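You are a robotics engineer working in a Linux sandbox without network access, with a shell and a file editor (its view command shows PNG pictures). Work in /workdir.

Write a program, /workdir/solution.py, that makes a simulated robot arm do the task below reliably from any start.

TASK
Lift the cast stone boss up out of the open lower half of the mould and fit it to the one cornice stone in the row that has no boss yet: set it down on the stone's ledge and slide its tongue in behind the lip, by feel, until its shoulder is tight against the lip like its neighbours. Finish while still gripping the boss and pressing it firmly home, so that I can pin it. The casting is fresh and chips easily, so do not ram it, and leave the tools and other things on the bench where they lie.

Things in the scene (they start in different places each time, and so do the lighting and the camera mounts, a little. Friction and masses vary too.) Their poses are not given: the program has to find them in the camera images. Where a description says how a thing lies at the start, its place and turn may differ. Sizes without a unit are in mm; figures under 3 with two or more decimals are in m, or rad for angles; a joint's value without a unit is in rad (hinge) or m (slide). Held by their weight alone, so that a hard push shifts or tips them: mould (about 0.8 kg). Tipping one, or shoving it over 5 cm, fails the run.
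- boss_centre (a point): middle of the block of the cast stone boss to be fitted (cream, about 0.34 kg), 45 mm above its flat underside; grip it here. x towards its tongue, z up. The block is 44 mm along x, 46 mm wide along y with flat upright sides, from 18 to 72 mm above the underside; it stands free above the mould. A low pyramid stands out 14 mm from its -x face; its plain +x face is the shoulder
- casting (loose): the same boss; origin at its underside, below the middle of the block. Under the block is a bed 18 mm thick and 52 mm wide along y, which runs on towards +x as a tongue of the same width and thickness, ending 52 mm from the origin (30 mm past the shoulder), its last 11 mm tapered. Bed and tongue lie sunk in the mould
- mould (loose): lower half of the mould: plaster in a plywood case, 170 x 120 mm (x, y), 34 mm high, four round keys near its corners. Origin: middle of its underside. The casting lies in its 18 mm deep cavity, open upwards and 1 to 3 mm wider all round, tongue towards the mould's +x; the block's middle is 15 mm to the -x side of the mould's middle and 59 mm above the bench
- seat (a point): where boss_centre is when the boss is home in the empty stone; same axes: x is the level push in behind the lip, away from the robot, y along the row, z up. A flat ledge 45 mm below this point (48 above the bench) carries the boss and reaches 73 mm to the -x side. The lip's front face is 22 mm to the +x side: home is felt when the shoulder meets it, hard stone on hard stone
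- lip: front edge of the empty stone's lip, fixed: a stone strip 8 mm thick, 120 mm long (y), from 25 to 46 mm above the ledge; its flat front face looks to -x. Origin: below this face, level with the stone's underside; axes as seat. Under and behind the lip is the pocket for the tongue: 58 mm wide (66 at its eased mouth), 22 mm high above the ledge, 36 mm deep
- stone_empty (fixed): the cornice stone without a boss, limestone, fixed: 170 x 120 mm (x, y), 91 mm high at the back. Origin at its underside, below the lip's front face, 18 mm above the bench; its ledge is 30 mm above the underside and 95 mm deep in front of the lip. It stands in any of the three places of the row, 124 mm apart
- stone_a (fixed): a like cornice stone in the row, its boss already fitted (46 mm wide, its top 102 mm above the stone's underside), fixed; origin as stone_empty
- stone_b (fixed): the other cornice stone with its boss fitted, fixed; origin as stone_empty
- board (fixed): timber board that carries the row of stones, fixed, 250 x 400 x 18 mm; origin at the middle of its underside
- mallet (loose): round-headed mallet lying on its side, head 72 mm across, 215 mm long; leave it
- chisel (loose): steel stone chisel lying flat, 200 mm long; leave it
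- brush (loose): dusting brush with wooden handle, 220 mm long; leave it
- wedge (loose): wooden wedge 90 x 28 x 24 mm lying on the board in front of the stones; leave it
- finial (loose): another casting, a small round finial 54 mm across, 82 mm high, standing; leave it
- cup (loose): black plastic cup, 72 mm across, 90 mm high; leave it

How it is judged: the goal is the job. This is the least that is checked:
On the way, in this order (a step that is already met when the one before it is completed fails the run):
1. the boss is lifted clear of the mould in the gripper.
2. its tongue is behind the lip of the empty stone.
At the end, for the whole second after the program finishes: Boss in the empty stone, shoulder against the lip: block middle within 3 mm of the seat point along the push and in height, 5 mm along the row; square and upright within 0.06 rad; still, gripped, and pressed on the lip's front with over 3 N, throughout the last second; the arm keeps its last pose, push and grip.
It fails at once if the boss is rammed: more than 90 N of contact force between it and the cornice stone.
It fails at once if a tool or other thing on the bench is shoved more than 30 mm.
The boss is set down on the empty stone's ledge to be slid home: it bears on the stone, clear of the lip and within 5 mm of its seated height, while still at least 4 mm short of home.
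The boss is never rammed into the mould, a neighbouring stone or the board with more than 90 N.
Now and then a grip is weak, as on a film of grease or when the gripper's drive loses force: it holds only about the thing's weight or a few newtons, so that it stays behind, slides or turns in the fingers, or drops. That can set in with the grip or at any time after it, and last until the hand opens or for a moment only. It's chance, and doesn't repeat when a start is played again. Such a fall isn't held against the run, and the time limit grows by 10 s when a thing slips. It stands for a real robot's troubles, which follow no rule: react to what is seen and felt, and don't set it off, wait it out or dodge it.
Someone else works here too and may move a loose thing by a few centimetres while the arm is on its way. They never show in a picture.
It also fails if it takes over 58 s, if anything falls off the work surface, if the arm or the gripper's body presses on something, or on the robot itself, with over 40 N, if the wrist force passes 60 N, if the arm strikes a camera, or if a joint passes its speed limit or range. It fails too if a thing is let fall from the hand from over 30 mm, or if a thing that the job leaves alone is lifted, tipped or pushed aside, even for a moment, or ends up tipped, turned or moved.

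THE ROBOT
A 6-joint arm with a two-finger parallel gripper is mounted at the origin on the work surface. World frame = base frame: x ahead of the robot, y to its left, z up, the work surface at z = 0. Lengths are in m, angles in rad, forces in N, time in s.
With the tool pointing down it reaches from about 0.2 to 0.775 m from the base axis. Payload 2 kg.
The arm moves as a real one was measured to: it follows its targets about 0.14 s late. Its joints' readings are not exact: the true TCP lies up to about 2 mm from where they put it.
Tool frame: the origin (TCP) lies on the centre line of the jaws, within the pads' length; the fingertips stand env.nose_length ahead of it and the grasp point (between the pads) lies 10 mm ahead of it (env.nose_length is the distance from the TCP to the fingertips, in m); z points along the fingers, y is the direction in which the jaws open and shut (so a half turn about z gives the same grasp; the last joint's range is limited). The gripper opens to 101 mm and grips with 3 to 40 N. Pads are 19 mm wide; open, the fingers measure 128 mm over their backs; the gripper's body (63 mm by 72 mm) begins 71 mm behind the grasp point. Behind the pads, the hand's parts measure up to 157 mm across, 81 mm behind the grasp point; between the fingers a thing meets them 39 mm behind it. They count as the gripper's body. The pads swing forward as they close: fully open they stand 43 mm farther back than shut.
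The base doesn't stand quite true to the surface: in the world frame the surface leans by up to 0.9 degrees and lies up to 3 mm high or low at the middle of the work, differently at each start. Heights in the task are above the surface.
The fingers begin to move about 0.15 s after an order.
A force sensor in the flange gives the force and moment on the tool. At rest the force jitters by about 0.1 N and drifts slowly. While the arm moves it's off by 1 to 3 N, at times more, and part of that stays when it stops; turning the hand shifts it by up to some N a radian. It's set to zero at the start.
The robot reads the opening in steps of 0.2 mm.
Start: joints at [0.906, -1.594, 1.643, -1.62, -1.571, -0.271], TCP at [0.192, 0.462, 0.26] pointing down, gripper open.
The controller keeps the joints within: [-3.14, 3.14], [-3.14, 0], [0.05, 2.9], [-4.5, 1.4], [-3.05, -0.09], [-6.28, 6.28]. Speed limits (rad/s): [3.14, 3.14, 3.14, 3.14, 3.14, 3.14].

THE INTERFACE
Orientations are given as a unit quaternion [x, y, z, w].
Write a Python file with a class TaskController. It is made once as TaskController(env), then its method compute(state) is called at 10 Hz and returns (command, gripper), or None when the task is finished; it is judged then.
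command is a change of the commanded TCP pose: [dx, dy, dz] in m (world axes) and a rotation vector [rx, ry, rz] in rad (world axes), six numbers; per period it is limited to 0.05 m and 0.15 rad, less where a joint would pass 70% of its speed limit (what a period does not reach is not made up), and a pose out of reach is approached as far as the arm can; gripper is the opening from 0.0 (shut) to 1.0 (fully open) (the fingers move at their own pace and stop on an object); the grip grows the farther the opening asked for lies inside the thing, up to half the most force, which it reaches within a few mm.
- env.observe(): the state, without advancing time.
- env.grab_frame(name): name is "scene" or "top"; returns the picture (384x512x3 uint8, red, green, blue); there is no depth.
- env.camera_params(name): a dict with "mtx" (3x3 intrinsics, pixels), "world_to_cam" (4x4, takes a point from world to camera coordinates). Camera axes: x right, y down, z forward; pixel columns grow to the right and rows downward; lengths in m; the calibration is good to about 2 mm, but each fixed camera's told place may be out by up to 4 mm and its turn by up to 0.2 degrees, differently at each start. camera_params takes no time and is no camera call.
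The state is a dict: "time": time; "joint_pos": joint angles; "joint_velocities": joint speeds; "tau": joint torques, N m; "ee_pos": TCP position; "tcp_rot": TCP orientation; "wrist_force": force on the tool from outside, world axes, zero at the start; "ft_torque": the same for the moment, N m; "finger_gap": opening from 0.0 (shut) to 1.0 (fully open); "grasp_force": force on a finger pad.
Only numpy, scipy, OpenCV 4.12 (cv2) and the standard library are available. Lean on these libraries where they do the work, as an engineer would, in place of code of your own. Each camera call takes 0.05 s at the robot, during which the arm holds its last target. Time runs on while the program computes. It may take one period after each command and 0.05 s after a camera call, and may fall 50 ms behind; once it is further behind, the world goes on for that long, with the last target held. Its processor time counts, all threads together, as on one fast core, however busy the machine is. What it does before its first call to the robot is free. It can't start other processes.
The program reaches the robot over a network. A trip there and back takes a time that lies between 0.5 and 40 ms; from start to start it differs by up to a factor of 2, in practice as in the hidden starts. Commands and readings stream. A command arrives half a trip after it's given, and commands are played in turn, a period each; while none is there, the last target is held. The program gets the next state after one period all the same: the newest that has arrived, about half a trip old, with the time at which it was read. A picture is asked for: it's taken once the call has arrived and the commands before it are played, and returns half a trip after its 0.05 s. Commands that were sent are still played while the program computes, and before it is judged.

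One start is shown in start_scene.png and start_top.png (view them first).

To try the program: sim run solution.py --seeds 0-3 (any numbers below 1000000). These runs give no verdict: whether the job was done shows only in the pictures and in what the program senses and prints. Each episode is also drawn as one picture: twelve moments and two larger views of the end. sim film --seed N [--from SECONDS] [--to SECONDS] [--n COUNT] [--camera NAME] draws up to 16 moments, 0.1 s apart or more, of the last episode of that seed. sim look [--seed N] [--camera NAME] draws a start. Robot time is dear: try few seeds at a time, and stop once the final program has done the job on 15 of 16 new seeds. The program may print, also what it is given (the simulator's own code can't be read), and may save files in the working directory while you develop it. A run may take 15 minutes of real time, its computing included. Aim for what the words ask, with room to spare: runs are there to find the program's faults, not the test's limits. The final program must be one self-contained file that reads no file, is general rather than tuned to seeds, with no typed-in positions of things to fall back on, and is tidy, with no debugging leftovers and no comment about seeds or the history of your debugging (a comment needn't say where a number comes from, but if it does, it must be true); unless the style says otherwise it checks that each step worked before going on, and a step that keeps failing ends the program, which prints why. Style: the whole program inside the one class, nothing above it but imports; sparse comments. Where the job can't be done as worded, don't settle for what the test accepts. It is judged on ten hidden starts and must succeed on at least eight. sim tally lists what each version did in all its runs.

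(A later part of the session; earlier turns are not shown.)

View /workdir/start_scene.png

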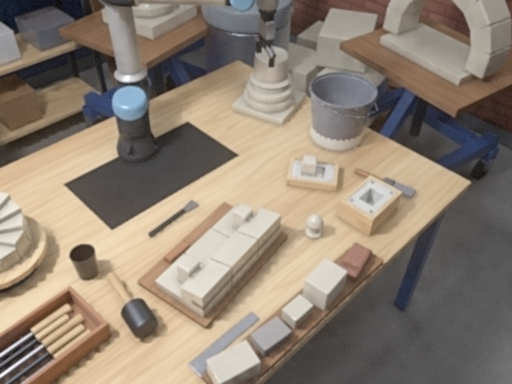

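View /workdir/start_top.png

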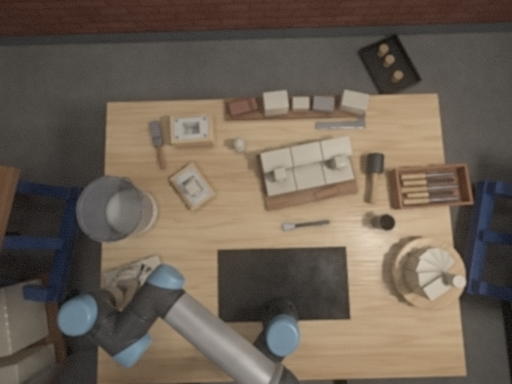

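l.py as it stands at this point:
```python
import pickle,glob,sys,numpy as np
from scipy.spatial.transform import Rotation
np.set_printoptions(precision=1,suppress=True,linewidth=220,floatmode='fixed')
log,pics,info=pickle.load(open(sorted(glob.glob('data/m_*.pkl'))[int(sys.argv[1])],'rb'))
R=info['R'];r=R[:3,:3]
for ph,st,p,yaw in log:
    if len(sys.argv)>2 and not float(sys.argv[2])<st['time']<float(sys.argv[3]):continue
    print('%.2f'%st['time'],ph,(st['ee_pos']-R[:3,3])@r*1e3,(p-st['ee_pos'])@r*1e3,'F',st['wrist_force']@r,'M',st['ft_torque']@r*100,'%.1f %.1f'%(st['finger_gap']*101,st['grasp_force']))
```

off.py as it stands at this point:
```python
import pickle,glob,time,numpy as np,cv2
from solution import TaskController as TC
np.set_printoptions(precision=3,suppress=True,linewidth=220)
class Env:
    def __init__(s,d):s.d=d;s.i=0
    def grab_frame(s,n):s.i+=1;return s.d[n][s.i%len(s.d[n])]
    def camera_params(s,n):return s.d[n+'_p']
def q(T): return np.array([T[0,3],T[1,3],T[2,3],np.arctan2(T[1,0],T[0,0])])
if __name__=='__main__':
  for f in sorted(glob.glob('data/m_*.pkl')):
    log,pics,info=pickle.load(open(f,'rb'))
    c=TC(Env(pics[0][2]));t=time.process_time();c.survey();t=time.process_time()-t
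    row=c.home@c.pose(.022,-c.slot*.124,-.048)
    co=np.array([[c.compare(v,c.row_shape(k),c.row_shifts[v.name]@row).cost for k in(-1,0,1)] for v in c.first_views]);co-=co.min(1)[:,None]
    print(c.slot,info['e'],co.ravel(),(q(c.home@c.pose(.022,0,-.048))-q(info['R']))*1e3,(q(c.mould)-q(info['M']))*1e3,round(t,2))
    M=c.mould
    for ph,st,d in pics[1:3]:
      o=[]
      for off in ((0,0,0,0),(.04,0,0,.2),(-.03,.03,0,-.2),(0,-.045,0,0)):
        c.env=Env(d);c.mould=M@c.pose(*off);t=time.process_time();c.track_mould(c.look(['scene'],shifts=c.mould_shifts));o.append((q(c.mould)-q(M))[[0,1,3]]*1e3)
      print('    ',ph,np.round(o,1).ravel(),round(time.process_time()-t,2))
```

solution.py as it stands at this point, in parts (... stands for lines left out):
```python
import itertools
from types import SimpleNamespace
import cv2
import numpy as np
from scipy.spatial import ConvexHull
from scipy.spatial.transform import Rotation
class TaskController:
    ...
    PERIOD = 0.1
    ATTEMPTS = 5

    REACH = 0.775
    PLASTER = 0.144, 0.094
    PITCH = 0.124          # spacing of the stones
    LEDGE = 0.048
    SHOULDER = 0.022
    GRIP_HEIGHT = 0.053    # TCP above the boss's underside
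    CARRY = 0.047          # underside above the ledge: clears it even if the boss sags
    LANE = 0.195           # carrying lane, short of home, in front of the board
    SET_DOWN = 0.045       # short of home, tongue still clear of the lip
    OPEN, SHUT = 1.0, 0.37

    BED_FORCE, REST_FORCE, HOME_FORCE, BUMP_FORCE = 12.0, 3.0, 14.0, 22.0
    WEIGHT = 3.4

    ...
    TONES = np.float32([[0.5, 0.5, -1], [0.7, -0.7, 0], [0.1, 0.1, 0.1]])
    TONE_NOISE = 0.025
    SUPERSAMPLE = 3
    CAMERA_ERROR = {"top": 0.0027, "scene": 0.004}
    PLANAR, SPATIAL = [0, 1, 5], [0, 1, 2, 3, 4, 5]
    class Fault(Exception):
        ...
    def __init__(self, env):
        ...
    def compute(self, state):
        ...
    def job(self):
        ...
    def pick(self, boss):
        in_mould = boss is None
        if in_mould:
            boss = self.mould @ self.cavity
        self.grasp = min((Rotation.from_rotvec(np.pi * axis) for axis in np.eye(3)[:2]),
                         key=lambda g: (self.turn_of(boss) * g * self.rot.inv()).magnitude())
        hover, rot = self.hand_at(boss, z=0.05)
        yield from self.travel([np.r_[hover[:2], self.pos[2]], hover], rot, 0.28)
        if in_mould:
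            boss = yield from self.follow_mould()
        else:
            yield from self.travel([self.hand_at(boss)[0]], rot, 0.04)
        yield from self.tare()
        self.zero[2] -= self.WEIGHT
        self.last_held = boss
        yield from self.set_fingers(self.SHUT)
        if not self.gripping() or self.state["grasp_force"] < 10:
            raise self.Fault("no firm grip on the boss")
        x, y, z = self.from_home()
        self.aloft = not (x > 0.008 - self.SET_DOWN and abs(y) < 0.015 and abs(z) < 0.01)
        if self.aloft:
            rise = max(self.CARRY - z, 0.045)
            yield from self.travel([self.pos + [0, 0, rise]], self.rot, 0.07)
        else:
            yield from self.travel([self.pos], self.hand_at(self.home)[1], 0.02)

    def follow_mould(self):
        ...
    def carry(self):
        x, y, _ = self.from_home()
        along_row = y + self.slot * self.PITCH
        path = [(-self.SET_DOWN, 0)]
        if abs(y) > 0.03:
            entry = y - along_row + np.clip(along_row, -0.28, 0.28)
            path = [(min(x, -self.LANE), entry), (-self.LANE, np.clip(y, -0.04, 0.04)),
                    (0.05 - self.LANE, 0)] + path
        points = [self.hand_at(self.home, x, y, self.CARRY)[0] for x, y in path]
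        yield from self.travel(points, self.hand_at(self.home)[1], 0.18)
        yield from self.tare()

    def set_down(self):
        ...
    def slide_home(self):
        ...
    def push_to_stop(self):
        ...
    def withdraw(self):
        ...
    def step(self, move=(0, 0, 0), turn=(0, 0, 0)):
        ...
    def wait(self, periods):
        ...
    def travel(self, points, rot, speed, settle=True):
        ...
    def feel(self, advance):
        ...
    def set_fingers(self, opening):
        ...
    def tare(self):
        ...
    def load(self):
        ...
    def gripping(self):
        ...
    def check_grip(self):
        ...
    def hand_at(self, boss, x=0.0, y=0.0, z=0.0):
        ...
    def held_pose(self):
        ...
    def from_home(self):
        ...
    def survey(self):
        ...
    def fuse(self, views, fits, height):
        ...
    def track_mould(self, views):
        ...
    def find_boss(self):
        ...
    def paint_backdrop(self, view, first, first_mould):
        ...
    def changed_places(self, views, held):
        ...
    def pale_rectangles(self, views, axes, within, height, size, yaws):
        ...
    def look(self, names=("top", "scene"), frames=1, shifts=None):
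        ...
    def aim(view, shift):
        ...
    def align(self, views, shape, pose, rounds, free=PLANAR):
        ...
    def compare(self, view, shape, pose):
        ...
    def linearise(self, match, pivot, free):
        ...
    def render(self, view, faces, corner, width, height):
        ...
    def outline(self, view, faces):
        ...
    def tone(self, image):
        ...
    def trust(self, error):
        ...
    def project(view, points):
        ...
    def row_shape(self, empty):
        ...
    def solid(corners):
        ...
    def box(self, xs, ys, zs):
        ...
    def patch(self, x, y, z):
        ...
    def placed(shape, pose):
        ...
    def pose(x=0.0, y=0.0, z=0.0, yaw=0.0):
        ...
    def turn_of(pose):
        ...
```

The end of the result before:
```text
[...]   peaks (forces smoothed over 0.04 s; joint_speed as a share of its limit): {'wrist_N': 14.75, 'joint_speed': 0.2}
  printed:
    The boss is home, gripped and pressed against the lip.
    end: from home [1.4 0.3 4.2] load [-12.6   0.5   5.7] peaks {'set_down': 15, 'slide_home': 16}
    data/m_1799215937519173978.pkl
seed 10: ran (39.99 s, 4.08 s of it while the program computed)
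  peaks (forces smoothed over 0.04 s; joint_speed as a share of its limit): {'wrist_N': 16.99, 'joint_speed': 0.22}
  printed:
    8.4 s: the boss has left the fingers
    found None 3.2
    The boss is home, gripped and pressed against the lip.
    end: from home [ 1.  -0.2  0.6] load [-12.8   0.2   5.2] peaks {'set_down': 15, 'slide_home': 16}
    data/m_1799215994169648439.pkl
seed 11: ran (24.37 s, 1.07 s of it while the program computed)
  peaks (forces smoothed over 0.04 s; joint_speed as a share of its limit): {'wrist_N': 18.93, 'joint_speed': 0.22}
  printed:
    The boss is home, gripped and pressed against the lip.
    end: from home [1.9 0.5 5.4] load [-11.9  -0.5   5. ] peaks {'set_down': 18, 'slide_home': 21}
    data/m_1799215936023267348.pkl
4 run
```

```bash
cd /workdir; ls -t pics | head -5; python3 l.py -4 9 30 | cut -c1-120 | awk 'NR%2==0'
```

```text
film_25_11.png
film_25_10.png
film_25_9.png
film_25_8.png
a1.png
9.18 carry [-216.2  363.5  148.0] [ -0.8 -39.8   0.0] F [-2.8  1.0 -2.2] M [2.3 4.8 3.3] 45.7 21.5
9.38 carry [-216.8  328.3  148.0] [ -0.2 -40.4   0.0] F [-3.5  2.0 -3.4] M [-0.8  0.2  3.2] 45.7 21.5
9.57 carry [-216.8  292.5  147.9] [ -0.2 -40.5   0.1] F [-2.5  0.8 -3.2] M [-1.7  1.0  3.0] 45.7 21.5
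9.78 carry [-216.8  256.7  147.9] [ -0.2 -40.5   0.1] F [-3.4  1.5 -3.2] M [-1.4 -0.1  3.2] 45.7 21.5
9.97 carry [-216.8  220.9  147.9] [ -0.2 -40.5   0.1] F [-2.5  2.1 -2.4] M [-0.7 -0.2  2.6] 45.7 21.5
10.18 carry [-216.8  185.2  147.9] [ -0.2 -40.6   0.1] F [-2.4  2.0 -2.4] M [-1.2  0.8  2.6] 45.7 21.5
10.38 carry [-216.8  149.4  147.9] [ -0.2 -40.6   0.1] F [-3.6  2.3 -3.9] M [-1.4 -0.5  3.8] 45.7 21.5
10.57 carry [-216.8  113.7  147.8] [  0.0 -40.6   0.2] F [-2.7  1.5 -3.8] M [-1.6  0.4  3.0] 45.7 21.5
10.78 carry [-216.3   78.2  147.8] [  7.0 -37.3   0.2] F [-4.0  1.2 -3.8] M [-2.9  5.1  2.7] 45.7 21.5
10.97 carry [-209.7   45.7  147.9] [ 23.1 -29.2   0.1] F [-2.8  2.2 -3.7] M [-5.5 11.6  3.4] 45.7 21.5
11.18 carry [-189.5   20.4  148.1] [ 34.0 -17.6  -0.1] F [-4.3  2.0 -3.0] M [-8.3  8.2  3.8] 45.7 21.5
11.38 carry [-160.0    5.0  148.2] [39.2 -5.0 -0.2] F [-3.6  1.4 -2.6] M [-10.3   5.2   2.8] 45.7 21.5
11.57 carry [-125.8    0.3  148.1] [38.9 -0.3 -0.1] F [-3.0  1.6 -3.9] M [-4.3  2.3  4.0] 45.7 21.5
11.78 carry [-92.3  -0.1 148.0] [23.3  0.1 -0.0] F [-1.8  2.6 -2.3] M [-1.7 -9.3  4.5] 45.7 21.5
11.97 carry [-72.1   0.0 147.7] [ 5.1 -0.0  0.3] F [-2.5  2.0 -2.5] M [ -1.4 -12.6   3.3] 45.7 21.5
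12.18 carry [-67.5   0.1 147.7] [ 0.5 -0.1  0.3] F [-3.2  1.7 -2.8] M [-1.2 -1.8  2.3] 45.7 21.5
12.38 carry [-67.2   0.1 147.7] [ 0.2 -0.1  0.3] F [-2.7  1.6 -3.0] M [-1.1 -0.7  2.0] 45.7 21.5
12.57 set_down [-67.2   0.1 147.7] [ 0.2 -0.1 -1.1] F [-2.9  1.5 -2.8] M [-0.6 -0.4  1.9] 45.7 21.5
12.78 set_down [-67.2   0.1 146.6] [ 0.2 -0.1 -2.8] F [-2.7  1.3 -2.9] M [-0.8 -0.8  2.1] 45.7 21.5
12.97 set_down [-67.2   0.1 143.9] [ 0.2 -0.1 -2.9] F [-2.8  2.4 -3.4] M [-2.0  0.7  4.4] 45.7 21.5
13.18 set_down [-67.2   0.1 141.1] [ 0.2 -0.1 -2.9] F [-3.0  2.0 -2.4] M [-0.3  0.1  3.0] 45.7 21.5
13.38 set_down [-67.2   0.1 138.3] [ 0.2 -0.1 -2.9] F [-2.9  1.5 -3.1] M [-0.5 -0.2  2.8] 45.7 21.5
13.57 set_down [-67.2   0.1 135.5] [ 0.2 -0.1 -2.9] F [-3.1  1.3 -3.1] M [-1.3 -0.6  2.9] 45.7 21.5
13.78 set_down [-67.2   0.1 132.7] [ 0.2 -0.1 -2.9] F [-3.0  1.9 -3.1] M [-1.0  0.7  3.2] 45.7 21.5
13.97 set_down [-67.2   0.1 129.9] [ 0.2 -0.1 -2.9] F [-2.0  1.8 -2.8] M [-1.6  0.5  1.6] 45.7 21.5
14.18 set_down [-67.2   0.1 127.1] [ 0.2 -0.1 -2.9] F [-2.7  1.9 -2.1] M [-0.8 -0.4  2.3] 45.7 21.5
14.38 set_down [-67.2   0.1 124.3] [ 0.2 -0.1 -2.9] F [-3.2  1.3 -2.9] M [-1.0 -0.0  2.1] 45.7 21.5
14.57 set_down [-67.2   0.1 121.5] [ 0.2 -0.1 -2.9] F [-2.4  1.0 -2.1] M [ 0.4 -0.0  2.7] 45.7 21.5
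14.78 set_down [-67.2   0.1 118.7] [ 0.2 -0.1 -2.9] F [-2.4  2.0 -2.0] M [-0.5 -1.2  3.4] 45.7 21.5
14.97 set_down [-67.2   0.1 115.9] [ 0.2 -0.1 -2.9] F [-2.1  1.8 -2.4] M [-1.4 -0.4  3.8] 45.7 21.5
15.18 set_down [-67.2   0.1 113.1] [ 0.2 -0.1 -2.9] F [-2.9  2.1 -2.3] M [-1.2 -0.6  3.0] 45.7 21.5
15.38 set_down [-67.2   0.1 110.3] [ 0.2 -0.1 -2.9] F [-2.7  2.0 -2.6] M [-0.4 -0.4  2.6] 45.7 21.5
15.57 set_down [-67.2   0.1 107.6] [ 0.2 -0.1 -1.4] F [-2.7  2.4 -3.0] M [-1.1  0.4  3.9] 45.7 21.5
15.78 set_down [-67.2   0.1 106.1] [ 0.2 -0.1 -1.1] F [-2.4  1.2 -1.7] M [ 1.7 12.9  1.7] 45.7 21.6
15.97 set_down [-66.8  -0.1 105.8] [-0.2  0.2 -0.5] F [-7.1  4.5 14.6] M [ 57.1 131.5   1.3] 45.7 23.2
16.18 set_down [-66.7  -0.1 105.8] [-0.3  0.3 -0.3] F [-5.4  3.0 10.1] M [15.2 73.1  0.7] 45.7 22.8
16.38 set_down [-66.7  -0.1 105.9] [-0.3  0.2 -0.2] F [-2.5  1.4  4.2] M [-37.3 -14.4   4.6] 45.7 22.2
16.57 set_down [-66.8  -0.1 105.9] [-0.2  0.2 -0.2] F [-1.6  0.8  1.9] M [-47.2 -40.7   3.6] 45.7 22.0
16.77 slide_home [-66.7  -0.0 105.9] [ 2.5  0.2 -0.1] F [-5.0  1.6  4.7] M [-22.3  59.4  -1.9] 45.7 22.2
16.98 slide_home [-64.6   0.0 105.9] [ 3.2  0.1 -0.1] F [-4.7  2.3  3.2] M [-11.1  52.5  -1.3] 45.7 22.1
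17.18 slide_home [-61.8   0.1 106.0] [ 3.2  0.1 -0.0] F [-4.8  0.4  2.7] M [-8.0 44.3 -2.5] 45.7 22.1
17.38 slide_home [-59.0   0.1 106.0] [ 3.2  0.0 -0.0] F [-5.2  1.6  2.1] M [-7.1 39.9 -0.5] 45.7 22.0
17.57 slide_home [-56.3   0.1 106.0] [ 1.7  0.1 -0.0] F [-3.8  2.6  1.5] M [-6.7 37.7  0.7] 45.7 22.0
17.77 slide_home [-54.8   0.1 106.1] [ 1.4  0.1 -0.0] F [-4.4  2.3  1.5] M [-8.0 36.5  0.3] 45.7 22.0
17.98 slide_home [-53.6   0.1 106.1] [1.4 0.1 0.0] F [-4.0  1.8  1.3] M [-7.3 33.9  0.1] 45.7 21.9
18.18 slide_home [-52.4   0.1 106.1] [1.4 0.0 0.0] F [-4.1  1.7  0.8] M [-6.6 32.3  0.5] 45.7 21.9
18.38 slide_home [-51.2   0.2 106.1] [1.4 0.0 0.0] F [-4.2  1.6  0.8] M [-6.2 32.2  0.7] 45.7 21.9
18.57 slide_home [-50.0   0.2 106.1] [1.4 0.0 0.0] F [-4.4  1.8  0.9] M [-5.9 30.5  0.4] 45.7 21.9
18.77 slide_home [-48.8   0.2 106.1] [1.4 0.1 0.0] F [-4.3  2.9  1.5] M [-6.4 29.6  1.8] 45.7 21.9
18.98 slide_home [-47.6   0.2 106.1] [1.4 0.1 0.0] F [-5.0  2.0  1.3] M [-6.8 27.0  1.0] 45.7 21.9
19.18 slide_home [-46.5   0.2 106.1] [1.5 0.0 0.0] F [-3.9  1.8  1.0] M [-6.4 27.8  1.0] 45.7 21.8
19.38 slide_home [-45.3   0.3 106.2] [1.5 0.0 0.0] F [-4.3  2.2  0.4] M [-5.4 27.3  1.2] 45.7 21.8
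19.57 slide_home [-44.1   0.3 106.2] [1.5 0.0 0.0] F [-4.4  2.0  0.9] M [-6.6 26.5  1.4] 45.7 21.8
19.77 slide_home [-42.9   0.3 106.2] [1.5 0.0 0.0] F [-3.8  1.2  0.3] M [-5.0 26.1  0.0] 45.7 21.8
19.98 slide_home [-41.7   0.3 106.2] [ 2.3 -0.0  0.0] F [-3.9  1.3  0.1] M [-4.6 27.1 -0.0] 45.7 21.8
20.18 slide_home [-39.8   0.3 106.2] [ 3.2 -0.0  0.0] F [-3.7  1.5  0.1] M [-5.2 28.5  0.3] 45.7 21.8
20.38 slide_home [-37.1   0.3 106.2] [3.3 0.0 0.0] F [-4.1  1.7  0.8] M [-5.9 29.0  1.0] 45.7 21.8
20.57 slide_home [-34.3   0.3 106.2] [3.3 0.0 0.0] F [-4.0  1.7  1.5] M [-5.4 28.1  0.3] 45.7 21.8
20.77 slide_home [-31.5   0.3 106.2] [3.3 0.0 0.0] F [-4.6  2.0  1.3] M [-4.9 29.5  1.3] 45.7 21.8
20.98 slide_home [-28.7   0.3 106.3] [2.5 0.0 0.0] F [-5.3  1.8  1.0] M [-5.1 28.4  1.1] 45.7 21.8
21.18 slide_home [-26.5   0.3 106.3] [1.5 0.0 0.1] F [-4.5  2.5  1.3] M [-6.3 27.5  1.7] 45.7 21.8
21.38 slide_home [-25.3   0.3 106.3] [1.5 0.0 0.1] F [-4.2  1.7  0.6] M [-7.1 26.0  1.1] 45.7 21.8
21.57 slide_home [-24.1   0.4 106.3] [1.5 0.0 0.0] F [-4.1  1.5  0.5] M [-4.7 25.8  0.2] 45.7 21.8
21.77 slide_home [-22.9   0.4 106.3] [1.5 0.0 0.0] F [-5.0  2.2  0.3] M [-5.4 24.8  1.4] 45.7 21.8
21.98 slide_home [-21.7   0.4 106.3] [1.5 0.0 0.0] F [-5.0  2.0  0.9] M [-5.3 25.5  0.8] 45.7 21.8
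22.18 slide_home [-20.5   0.4 106.3] [1.5 0.0 0.0] F [-4.2  1.7  0.8] M [-6.1 25.7  0.9] 45.7 21.8
22.38 slide_home [-20.1   0.4 106.3] [1.2 0.1 0.3] F [-18.1   3.5  11.1] M [ 40.4 442.7 -14.4] 45.7 22.9
22.57 slide_home [-20.1   0.4 106.4] [1.1 0.1 0.5] F [-17.4   2.5   8.1] M [ 10.1 435.7 -15.6] 45.7 22.6
22.77 slide_home [-20.1   0.5 106.4] [1.2 0.1 0.5] F [-15.1   1.7   3.9] M [-23.9 365.5 -15.8] 45.7 22.2
22.98 slide_home [-20.1   0.5 106.4] [1.3 0.1 0.6] F [-14.6   1.3   2.4] M [-35.6 349.3 -16.6] 45.7 22.1
```

View /workdir/pics/film_25_10.png

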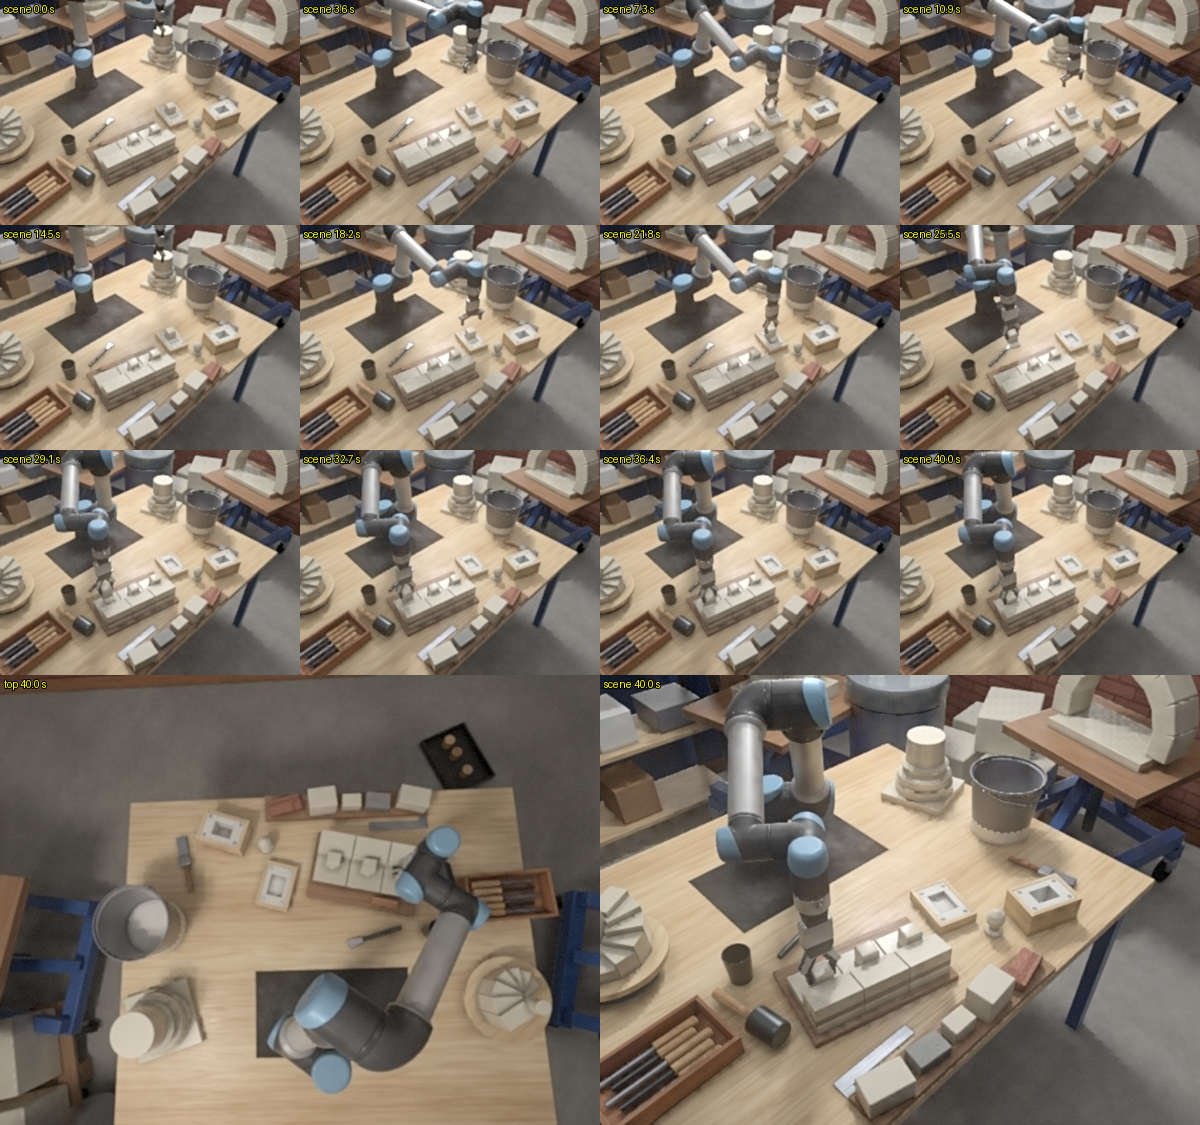

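```bash
cd /workdir; sed -i 's/(0, 33.4))/(0, 31.4))/; s/46, 33.6)/46, 31.6)/; s/29, 33.8)/29, 31.8)/; s/0, 0.016)/0, 0.014)/; s/0\.034/0.032/' solution.py
python3 mk.py "ph=='carry' and abs(y)<0.16" 0.5; sim run dev.py --seeds 12 | grep -v drawn
python3 mk.py "ph=='carry' and np.linalg.norm(s.state['ee_pos'][:2]-(s.mould@s.cavity)[:2,3])>0.02" 0.5; sim run dev.py --seeds 13 | grep -v drawn
python3 mk.py "ph=='carry' and abs(y)<0.02 and x>-.125" 0.5; sim run dev.py --seeds 14 | grep -v drawn
python3 mk.py "ph=='slide_home' and x>-.02" 0.452; sim run dev.py --seeds 15 | grep -v drawn
```

```text
seed 12: ran (31.13 s, 8.11 s of it while the program computed)
  peaks (forces smoothed over 0.04 s; joint_speed as a share of its limit): {'wrist_N': 4.39, 'joint_speed': 0.27}
  printed:
    inject carry 9.2917 [-0.202  0.159  0.047]
    9.5 s: the boss has left the fingers
    13.6 s: the boss has toppled and cannot be gripped from above
    18.8 s: the boss has toppled and cannot be gripped from above
    23.1 s: the boss has toppled and cannot be gripped from above
    27.6 s: the boss has toppled and cannot be gripped from above
    Stopped: the boss is not fitted after 5 attempts.
    end: from home [-497.5  455.   162.2] load [ 0.8 -1.4  3.9] peaks {}
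    data/m_1799216065276348071.pkl
1 run
seed 13: ran (33.82 s, 11.9 s of it while the program computed)
  peaks (forces smoothed over 0.04 s; joint_speed as a share of its limit): {'wrist_N': 5.18, 'joint_speed': 0.23}
  printed:
    inject carry 8.9417 [-0.199  0.197  0.047]
    9.1 s: the boss has left the fingers
    13.0 s: the boss has toppled and cannot be gripped from above
    18.1 s: the boss has toppled and cannot be gripped from above
    23.2 s: the boss has toppled and cannot be gripped from above
    28.8 s: the boss has toppled and cannot be gripped from above
    Stopped: the boss is not fitted after 5 attempts.
    end: from home [-530.6  354.2  160.9] load [ 1.2 -2.3  3.2] peaks {}
    data/m_1799216112103452919.pkl
1 run
seed 14: stopped at 58.00 s: out of time (58.0 s, 7.67 s of it while the program computed)
  peaks (forces smoothed over 0.04 s; joint_speed as a share of its limit): {'wrist_N': 11.47, 'joint_speed': 0.32}
  printed:
    inject carry 10.5333 [-0.121  0.002  0.047]
    10.7 s: the boss has left the fingers
    found (array([-0.1719,  0.0451, -0.0332]), array([ 0.35, -0.34,  2.93])) 2.7
    24.8 s: no firm grip on the boss
    found (array([-0.1707,  0.0473, -0.0327]), array([ 0.33, -0.34,  2.95])) 2.8
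    38.7 s: no firm grip on the boss
    found (array([-0.1703,  0.0495, -0.0327]), array([ 0.31, -0.34,  2.98])) 3.3
    52.4 s: no firm grip on the boss
    found (array([-0.1693,  0.0523, -0.0324]), array([ 0.28, -0.35,  3.04])) 4.2
1 run
seed 15: ran (23.42 s, 0.32 s of it while the program computed)
  peaks (forces smoothed over 0.04 s; joint_speed as a share of its limit): {'wrist_N': 18.27, 'joint_speed': 0.21}
  printed:
    inject slide_home 18.725 [-0.02  -0.001  0.001]
    The boss is home, gripped and pressed against the lip.
    end: from home [ 3.7 -1.2  0.7] load [-12.3  -0.7   6.1] peaks {'set_down': 21, 'slide_home': 18}
    data/m_1799216199109149611.pkl
1 run
```

```bash
cd /workdir; sim film --seed 12 --from 9.2 --to 10.7 --n 16; sim film --seed 14 --from 10.4 --to 26 --n 16; cat > s2.py <<'E'
from off import *
import sys
t=[]
for f in sys.argv[1:]:
  log,pics,info=pickle.load(open(f,'rb'))
  k,held,m=info['finds'][0];d=pics[k][2];c=[]
  for n in('top','scene'):
    im,P=d[n];u=P@np.r_[held[:2,3],.03,1];u=u[:2]/u[2]
    c.append(cv2.resize(cv2.getRectSubPix(im.astype(np.uint8),(90,80),(float(u[0]),float(u[1]))),None,fx=6,fy=6,interpolation=cv2.INTER_CUBIC)[...,::-1])
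  t.append(np.vstack(c))
cv2.imwrite('pics/a1.png',np.hstack(t))
E
python3 s2.py data/m_1799216065276348071.pkl data/m_1799216112103452919.pkl; ls -t pics | head
```

View /workdir/pics/a1.png

```text
picture: /workdir/pics/part_0_12.png
picture: /workdir/pics/part_1_14.png
a1.png
part_1_14.png
part_0_12.png
film_29_15.png
film_28_14.png
film_27_13.png
film_26_12.png
film_25_11.png
film_25_10.png
film_25_9.png
```

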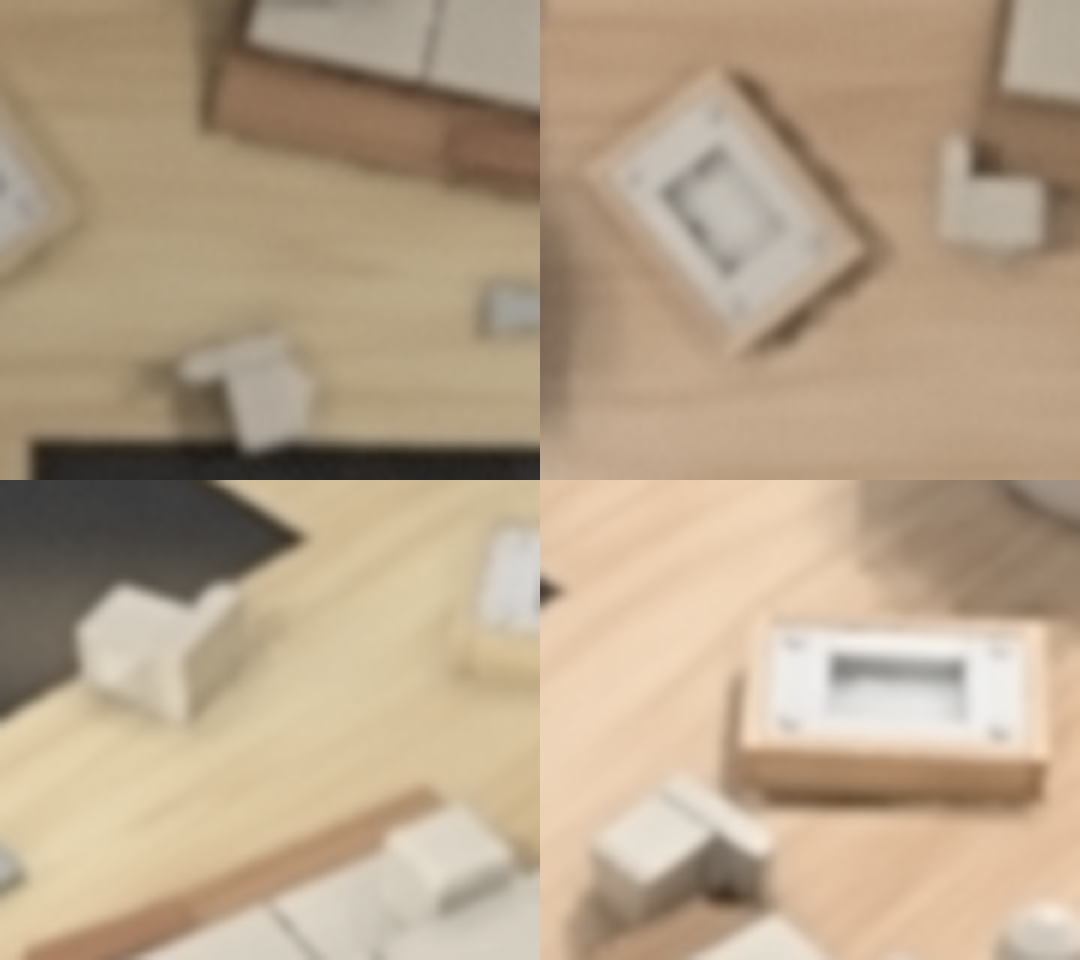

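View /workdir/pics/film_28_14.png

```bash
cd /workdir; python3 l.py -1 18.5 20 | cut -c1-120; python3 - <<'E'
import pickle,glob
for f in sorted(glob.glob('data/m_*.pkl')):
    if '5994169648439' in f:
        for ph,st,p,_ in pickle.load(open(f,'rb'))[0]:
            if 6.8<st['time']<8.7: print(ph,round(st['time'],1),st['ee_pos'].round(4),st['wrist_force'].round(1),round(st['finger_gap']*101,1),round(st['grasp_force'],1))
E
```

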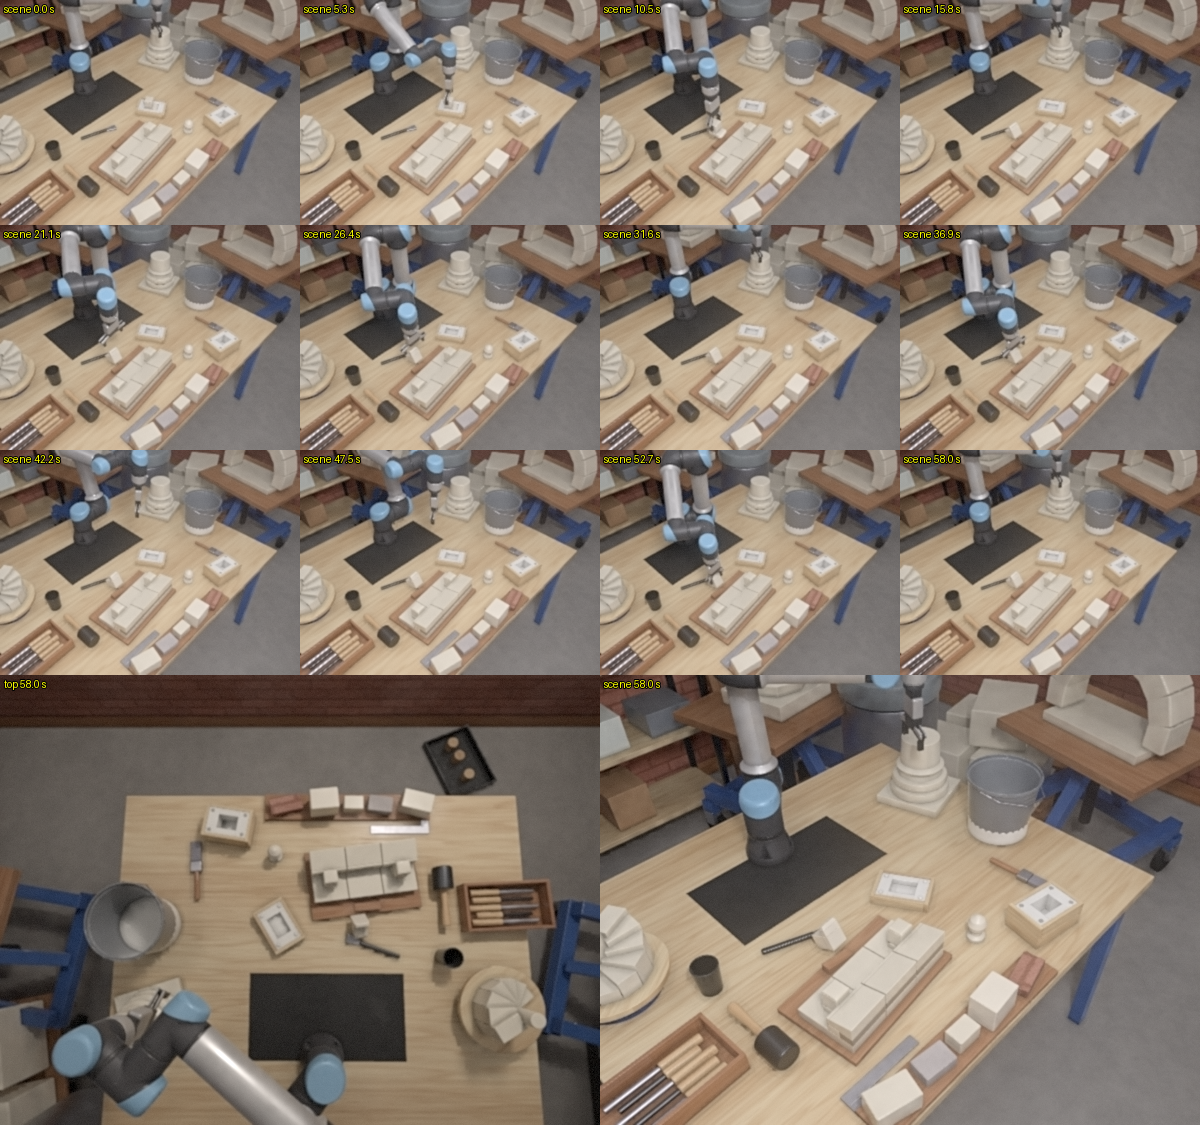

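```text
18.52 slide_home [-42.9  -0.7 101.8] [ 1.5 -0.1  0.1] F [ 1.1 -2.7  1.0] M [22.7 50.2 -8.3] 45.7 21.0
18.62 slide_home [-42.3  -0.8 101.8] [ 1.5 -0.1  0.1] F [ 0.6 -2.6  0.6] M [21.0 52.1 -7.8] 45.7 21.0
18.73 slide_home [-41.7  -0.8 101.8] [ 2.3 -0.1  0.1] F [ 0.4 -3.0  0.9] M [22.8 52.7 -8.6] 45.7 21.0
18.82 slide_home [-41.0  -0.8 101.8] [ 3.0 -0.1  0.1] F [ 0.4 -2.4  0.9] M [19.7 54.3 -6.1] 45.7 21.0
18.93 slide_home [-39.9  -0.8 101.8] [ 3.3 -0.1  0.1] F [-0.3 -2.7  1.1] M [23.1 51.4 -6.7] 45.7 21.0
19.02 slide_home [-38.6  -0.8 101.7] [ 3.4 -0.1  0.1] F [ 0.2 -3.1 -0.3] M [18.8 37.2 -7.8] 45.9 11.1
19.12 slide_home [-37.2  -0.8 101.7] [ 3.4 -0.1  0.1] F [-0.0 -2.9 -0.7] M [17.0 37.7 -7.7] 45.9 11.1
19.23 slide_home [-35.8  -0.9 101.7] [ 3.4 -0.1  0.1] F [ 0.5 -3.4 -0.3] M [18.7 40.1 -8.7] 45.9 11.1
19.32 slide_home [-34.4  -0.9 101.7] [ 3.4 -0.1  0.1] F [-0.1 -2.7  0.3] M [18.7 41.4 -6.5] 45.9 11.0
19.43 slide_home [-33.0  -0.9 101.7] [ 3.4 -0.1  0.1] F [ 0.1 -2.8  0.7] M [19.6 42.6 -6.2] 45.9 11.0
19.52 slide_home [-31.6  -0.9 101.7] [ 3.4 -0.1  0.1] F [ 0.9 -2.1  0.3] M [19.2 46.5 -6.5] 45.9 11.0
19.62 slide_home [-30.2  -0.9 101.7] [ 3.4 -0.1  0.1] F [ 0.6 -3.3  0.7] M [21.3 47.6 -9.0] 45.9 11.0
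19.73 slide_home [-28.8  -0.9 101.7] [ 2.6 -0.1  0.1] F [ 0.7 -2.7  0.9] M [20.2 47.8 -8.3] 45.9 11.0
19.82 slide_home [-27.5  -0.9 101.7] [ 1.9 -0.1  0.1] F [ 0.5 -2.5  1.1] M [19.4 48.3 -6.7] 45.9 11.0
19.93 slide_home [-26.6  -1.0 101.7] [ 1.6 -0.1  0.1] F [ 0.7 -2.7  0.5] M [20.0 53.2 -7.2] 45.9 11.0
pick 6.8 [0.5719 0.1747 0.068 ] [2.3 2.4 0.1] 101.0 0.0
pick 6.9 [0.5719 0.1747 0.068 ] [2.5 2.3 0.2] 98.3 0.0
pick 7.0 [0.5719 0.1747 0.068 ] [2.3 2.3 0.1] 90.2 0.0
pick 7.1 [0.5719 0.1747 0.068 ] [ 2.6  2.1 -0. ] 78.7 0.0
pick 7.2 [0.5719 0.1747 0.068 ] [2.3 2.4 0.1] 64.4 0.0
pick 7.3 [0.5719 0.1747 0.068 ] [2.4 2.3 0.1] 47.3 0.0
pick 7.4 [0.5719 0.1747 0.0681] [1.8 2.2 1.8] 45.7 21.2
pick 7.5 [0.5719 0.1747 0.0681] [1.9 2.2 1.9] 45.7 20.9
pick 7.6 [0.5719 0.1747 0.0682] [ 2.3  2.  -0.7] 45.7 20.8
pick 7.7 [0.5717 0.1747 0.0686] [ 2.8  1.8 -2.4] 45.7 20.6
pick 7.8 [0.5716 0.1747 0.0704] [ 2.5  2.  -2.6] 45.7 20.6
pick 7.9 [0.5716 0.1747 0.0741] [ 2.3  2.  -1.6] 45.7 20.0
pick 8.0 [0.5717 0.1747 0.0794] [ 2.3  1.6 -3. ] 45.7 20.0
pick 8.1 [0.5717 0.1747 0.0855] [ 2.5  3.  -3. ] 45.6 20.0
pick 8.2 [0.5717 0.1747 0.0919] [ 1.7  2.8 -2.2] 45.4 20.0
pick 8.3 [0.5717 0.1747 0.0983] [ 2.6  2.  -2.7] 45.2 19.9
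job 8.4 [0.5721 0.1747 0.1053] [ 2.7  0.2 12.7] 39.1 8.2
wait 8.5 [0.5722 0.1747 0.1099] [1.8 1.8 0.7] 37.3 0.0
wait 8.6 [0.5721 0.1747 0.1073] [1.8 2.1 0.9] 37.3 0.1
```

```bash
cd /workdir; python3 - <<'E'
s=open('solution.py').read()
def rep(a,b):
    global s
    assert s.count(a)==1,a
    s=s.replace(a,b)
rep('''    CARRY = 0.047          # underside above the ledge: clears it even if the boss sags
''','''    LOW, HIGH = 0.012, 0.038   # carrying heights above the ledge; both allow for a sagging boss
''')
rep('''            rise = max(self.CARRY - z, 0.045)
''','''            rise = max((self.LOW if abs(y) > 0.08 else self.HIGH) - z, 0.045)
''')
a=s.index('        path = [(-self.SET_DOWN, 0)]');b=s.index('        yield from self.travel(points, self.hand_at')
s=s[:a]+'''        path = [(-self.SET_DOWN, 0, self.HIGH)]
        if abs(y) > 0.03:
            path = [(-self.LANE, 0.03 * np.sign(y), self.HIGH), (-0.15, 0, self.HIGH)] + path
        if abs(y) > 0.08:
            entry = y - along_row + np.clip(along_row, -0.28, 0.28)
            path = [(min(x, -self.LANE), entry, self.LOW),
                    (-self.LANE, 0.08 * np.sign(y), self.LOW)] + path
        points = [self.hand_at(self.home, *offset)[0] for offset in path]
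'''+s[b:]
open('solution.py','w').write(s)
E
python3 mk.py "ph=='carry' and abs(y)<0.2 and x<-.18" 0.47; sim run dev.py --seeds 12-14 | grep -v drawn
python3 mk.py "ph=='slide_home' and x>-.02" 0.47; sim run dev.py --seeds 15 | grep -v drawn
python3 mk.py "ph=='set_down' and z<.025" 0.47; sim run dev.py --seeds 16 | grep -v drawn
python3 mk.py "ph=='carry' and np.linalg.norm(s.state['ee_pos'][:2]-(s.mould@s.cavity)[:2,3])>0.001" 0.47; sim run dev.py --seeds 17 | grep -v drawn
```

```text
seed 12: stopped at 58.00 s: out of time (58.0 s, 9.72 s of it while the program computed)
  peaks (forces smoothed over 0.04 s; joint_speed as a share of its limit): {'wrist_N': 11.25, 'joint_speed': 0.29}
  printed:
    inject carry 8.2667 [-0.203  0.19   0.012]
    15.5 s: the fingers slid down the boss
    21.1 s: the boss has toppled and cannot be gripped from above
    found (array([-0.2368,  0.1457, -0.0457]), array([0.11, 0.18, 0.19])) 2.8
    34.9 s: no firm grip on the boss
    found (array([-0.2379,  0.1475, -0.046 ]), array([0.13, 0.2 , 0.17])) 2.3
    48.2 s: no firm grip on the boss
    found (array([-0.2379,  0.1477, -0.0452]), array([0.14, 0.21, 0.18])) 2.3
seed 13: ran (39.31 s, 9.19 s of it while the program computed)
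  peaks (forces smoothed over 0.04 s; joint_speed as a share of its limit): {'wrist_N': 5.21, 'joint_speed': 0.24}
  printed:
    inject carry 8.15 [-0.199  0.198  0.012]
    15.4 s: the fingers slid down the boss
    20.9 s: the boss has toppled and cannot be gripped from above
    26.1 s: the boss has toppled and cannot be gripped from above
    30.5 s: the boss has toppled and cannot be gripped from above
    34.8 s: the boss has toppled and cannot be gripped from above
    Stopped: the boss is not fitted after 5 attempts.
    end: from home [-530.6  354.2  160.9] load [-2.6 -3.4 -0.6] peaks {'set_down': 2}
    data/m_1799216336607795662.pkl
seed 14: ran (51.68 s, 11.95 s of it while the program computed)
  peaks (forces smoothed over 0.04 s; joint_speed as a share of its limit): {'wrist_N': 22.08, 'joint_speed': 0.3}
  printed:
    inject carry 8.8 [-0.195  0.186  0.012]
    16.0 s: the fingers slid down the boss
    21.8 s: the boss has toppled and cannot be gripped from above
    found (array([-0.2471,  0.1111, -0.0283]), array([0.08, 0.29, 2.73])) 3.6
    37.3 s: no firm grip on the boss
    42.0 s: the boss has toppled and cannot be gripped from above
    47.1 s: the boss has toppled and cannot be gripped from above
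    Stopped: the boss is not fitted after 5 attempts.
    end: from home [-347.5  658.2  159. ] load [ 0.4 -1.8  3.1] peaks {'set_down': 2}
    data/m_1799216341095314803.pkl
3 run
seed 15: stopped at 58.00 s: out of time (58.0 s, 7.97 s of it while the program computed)
  peaks (forces smoothed over 0.04 s; joint_speed as a share of its limit): {'wrist_N': 15.49, 'joint_speed': 0.28}
  printed:
    inject slide_home 18.075 [-0.02  -0.001  0.001]
    21.2 s: the fingers slid along the boss
    found (array([-0.0403,  0.0113,  0.0008]), array([0.2 , 0.34, 0.05])) 2.6
    35.9 s: no firm grip on the boss
    found (array([-0.0389,  0.0141,  0.0012]), array([ 0.19,  0.32, -0.01])) 3.8
    50.4 s: no firm grip on the boss
    found (array([-0.0405,  0.0176,  0.0016]), array([0.21, 0.35, 0.  ])) 2.7
1 run
seed 16: stopped at 58.00 s: out of time (58.0 s, 5.83 s of it while the program computed)
  peaks (forces smoothed over 0.04 s; joint_speed as a share of its limit): {'wrist_N': 12.51, 'joint_speed': 0.3}
  printed:
    inject set_down 12.775 [-0.045  0.     0.024]
    20.1 s: the fingers slid down the boss
    found (array([-0.0434, -0.0034,  0.001 ]), array([0.  , 0.  , 1.51])) 2.8
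    34.9 s: no firm grip on the boss
    found (array([-0.0423, -0.0009, -0.0024]), array([0.  , 0.  , 0.03])) 3.5
1 run
seed 17: ran (14.47 s, 1.06 s of it while the program computed)
  peaks (forces smoothed over 0.04 s; joint_speed as a share of its limit): {'wrist_N': 37.9, 'joint_speed': 0.27}
  printed:
    inject carry 7.6667 [-0.264  0.583  0.012]
    9.6 s: the hand bumped into something
    10.4 s: the hand bumped into something
    11.2 s: the hand bumped into something
    12.0 s: the hand bumped into something
    12.8 s: the hand bumped into something
    Stopped: the boss is not fitted after 5 attempts.
    end: from home [-223.8  214.2   11.7] load [ 0.8 -0.5  0.7] peaks {}
    data/m_1799216470441869180.pkl
1 run
```

```bash
cd /workdir; python3 l.py -1 7 11 | cut -c1-130; ls -t pics | head -3; cp pics/$(ls -t pics | head -1) pics/last.png
```

View /workdir/pics/last.png

```text
7.07 pick [-285.5  585.6  108.8] [0.1 0.1 4.7] F [ 3.3 -0.5 -3.0] M [ 3.2 17.6 15.5] 45.7 20.3
7.17 pick [-285.5  585.6  111.5] [0.1 0.1 2.0] F [ 3.1 -1.2 -3.4] M [ 6.1 15.2 12.4] 45.7 20.3
7.27 pick [-285.6  585.6  112.7] [0.2 0.1 0.8] F [ 3.0 -0.6 -4.1] M [ 5.1 14.8 12.2] 45.7 20.3
7.37 pick [-285.6  585.6  113.1] [0.2 0.1 0.4] F [ 3.2 -0.4 -4.0] M [ 5.3 15.3 12.8] 45.7 20.3
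7.47 carry [-285.6  585.6  113.2] [ 0.2 -1.8  0.3] F [ 3.7 -0.8 -4.2] M [ 4.9 15.7 13.6] 45.7 20.3
7.57 carry [-285.6  585.3  113.2] [ 0.2 -7.5  0.3] F [ 3.4 -0.5 -4.2] M [10.3 16.8 13.3] 45.7 20.3
7.67 carry [-285.6  583.4  113.2] [  0.2 -17.5   0.3] F [ 3.8 -0.1 -2.8] M [11.1 17.1 13.2] 45.7 20.3
7.77 carry [-285.6  578.1  113.1] [  0.2 -27.9   0.2] F [ 3.1  0.9 -2.9] M [16.3 14.8 11.5] 45.7 20.3
7.87 carry [-285.4  567.9  113.3] [ -0.0 -35.5   0.1] F [ 4.2 -0.1  0.1] M [ 5.9 13.2 13.3] 47.3 0.0
7.97 carry [-285.1  554.6  113.9] [ -0.3 -40.0  -0.6] F [ 1.8 10.6 12.8] M [363.8  75.0  15.8] 47.7 5.5
8.07 carry [-284.7  538.3  114.6] [ -0.8 -41.4  -1.4] F [ 3.2  7.3 10.1] M [284.0  28.8  19.9] 47.7 4.5
8.17 carry [-284.7  520.6  114.4] [ -0.8 -41.4  -1.2] F [4.3 6.8 7.3] M [261.1   8.6  27.2] 47.7 5.9
8.27 carry [-284.8  502.7  114.2] [ -0.8 -41.3  -1.1] F [3.8 7.1 7.5] M [254.4  10.3  27.8] 47.7 5.8
8.37 carry [-284.8  484.8  114.1] [ -0.7 -41.2  -1.0] F [3.6 6.1 6.0] M [235.8   9.5  24.0] 47.7 5.6
8.47 carry [-284.9  467.0  113.9] [ -0.4 -41.1  -0.8] F [2.1 6.3 5.1] M [222.3   6.0  22.3] 47.7 5.4
8.57 carry [-284.9  449.1  113.7] [  0.7 -40.9  -0.7] F [3.3 5.2 4.1] M [214.3   9.9  23.3] 47.7 5.3
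8.67 carry [-284.7  431.3  113.6] [  2.6 -40.7  -0.6] F [2.2 5.0 3.1] M [204.4  17.1  22.2] 47.7 5.3
8.77 carry [-283.8  413.7  113.5] [  4.8 -40.4  -0.5] F [2.6 5.3 4.3] M [202.2  30.4  27.5] 47.7 5.4
8.87 carry [-282.0  396.1  113.4] [  6.6 -40.3  -0.4] F [2.6 6.2 2.8] M [195.4  36.6  24.6] 47.7 5.5
8.97 carry [-279.3  378.6  113.3] [  7.6 -40.2  -0.3] F [1.8 4.2 2.8] M [189.9  47.8  26.9] 47.7 5.6
9.07 carry [-276.0  361.2  113.2] [  8.0 -40.1  -0.2] F [3.9 3.2 2.0] M [182.1  45.6  27.2] 47.7 5.7
9.17 carry [-272.4  343.8  113.1] [  8.1 -40.1  -0.1] F [1.6 4.8 2.1] M [171.9  43.5  23.2] 47.7 5.8
9.27 carry [-268.8  326.4  113.1] [  8.1 -40.1  -0.1] F [2.5 4.2 0.4] M [171.6  41.8  24.8] 47.7 5.9
9.37 carry [-265.1  309.1  113.0] [  8.1 -40.1  -0.0] F [2.4 4.5 1.4] M [164.9  41.3  24.5] 47.7 5.9
9.47 carry [-261.7  292.1  113.0] [  8.4 -40.5  -0.0] F [-8.4 12.6 16.9] M [472.0 363.1  49.5] 47.7 10.2
9.57 job [-258.2  275.8  113.4] [0.0 0.0 0.0] F [-14.1  16.8  28.0] M [663.5 560.9  83.1] 48.1 16.8
9.67 wait [-255.6  263.2  113.4] [-2.6 12.6  0.0] F [-1.9 -1.1  6.3] M [ 73.7 187.3  30.0] 48.1 9.2
9.77 wait [-257.0  269.9  113.1] [-1.2  5.9  0.2] F [ 3.0  0.3 -2.5] M [17.4 17.0 13.0] 47.9 8.3
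9.87 wait [-258.1  274.4  113.2] [-0.1  1.4  0.2] F [ 3.0 -1.5 -2.0] M [ 5.8 14.4 11.9] 47.9 8.3
9.97 carry [-258.3  275.5  113.2] [ 0.5 -1.6  0.2] F [ 2.9 -1.0 -1.9] M [-5.0 11.0 10.6] 47.9 8.3
10.07 carry [-258.3  275.5  113.2] [ 1.6 -7.1  0.1] F [ 2.8 -0.4 -1.9] M [12.6 16.8 13.8] 47.9 8.5
10.17 carry [-258.0  273.8  113.1] [  3.6 -16.7  -0.0] F [ 2.4 -0.0 -2.0] M [14.6 15.8 11.2] 47.9 8.5
10.27 carry [-256.9  268.8  113.1] [  5.7 -26.7  -0.0] F [ 2.9  0.8 -2.0] M [20.3 16.1 11.6] 47.9 8.5
10.37 job [-255.0  260.1  113.0] [0.0 0.0 0.0] F [-7.2 12.8 16.7] M [551.1 338.4  70.6] 47.9 15.7
10.47 wait [-253.3  251.7  113.2] [-1.7  8.4 -0.2] F [-6.1  4.4 14.0] M [271.8 329.9  51.7] 48.1 11.9
10.57 wait [-254.2  255.9  113.0] [-0.8  4.2  0.1] F [ 3.7 -0.6 -2.3] M [ 6.9 19.8 13.1] 47.9 8.4
10.67 wait [-254.9  259.1  112.9] [-0.0  1.0  0.2] F [ 3.0 -0.8 -2.8] M [ 2.3 13.1 11.4] 47.9 8.4
10.77 carry [-255.1  259.9  112.8] [ 0.5 -1.7  0.2] F [ 3.3 -0.7 -2.7] M [-4.3 12.8 12.2] 47.9 8.3
10.87 carry [-255.1  259.8  112.8] [ 1.7 -7.2  0.2] F [ 3.1 -1.2 -2.8] M [18.7 16.8 14.2] 47.9 8.5
10.97 carry [-254.8  258.1  112.8] [  3.6 -16.9   0.2] F [ 3.3  0.1 -2.1] M [17.0 16.2 14.0] 47.9 8.5
film_35_17.png
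film_34_16.png
film_33_15.png
```

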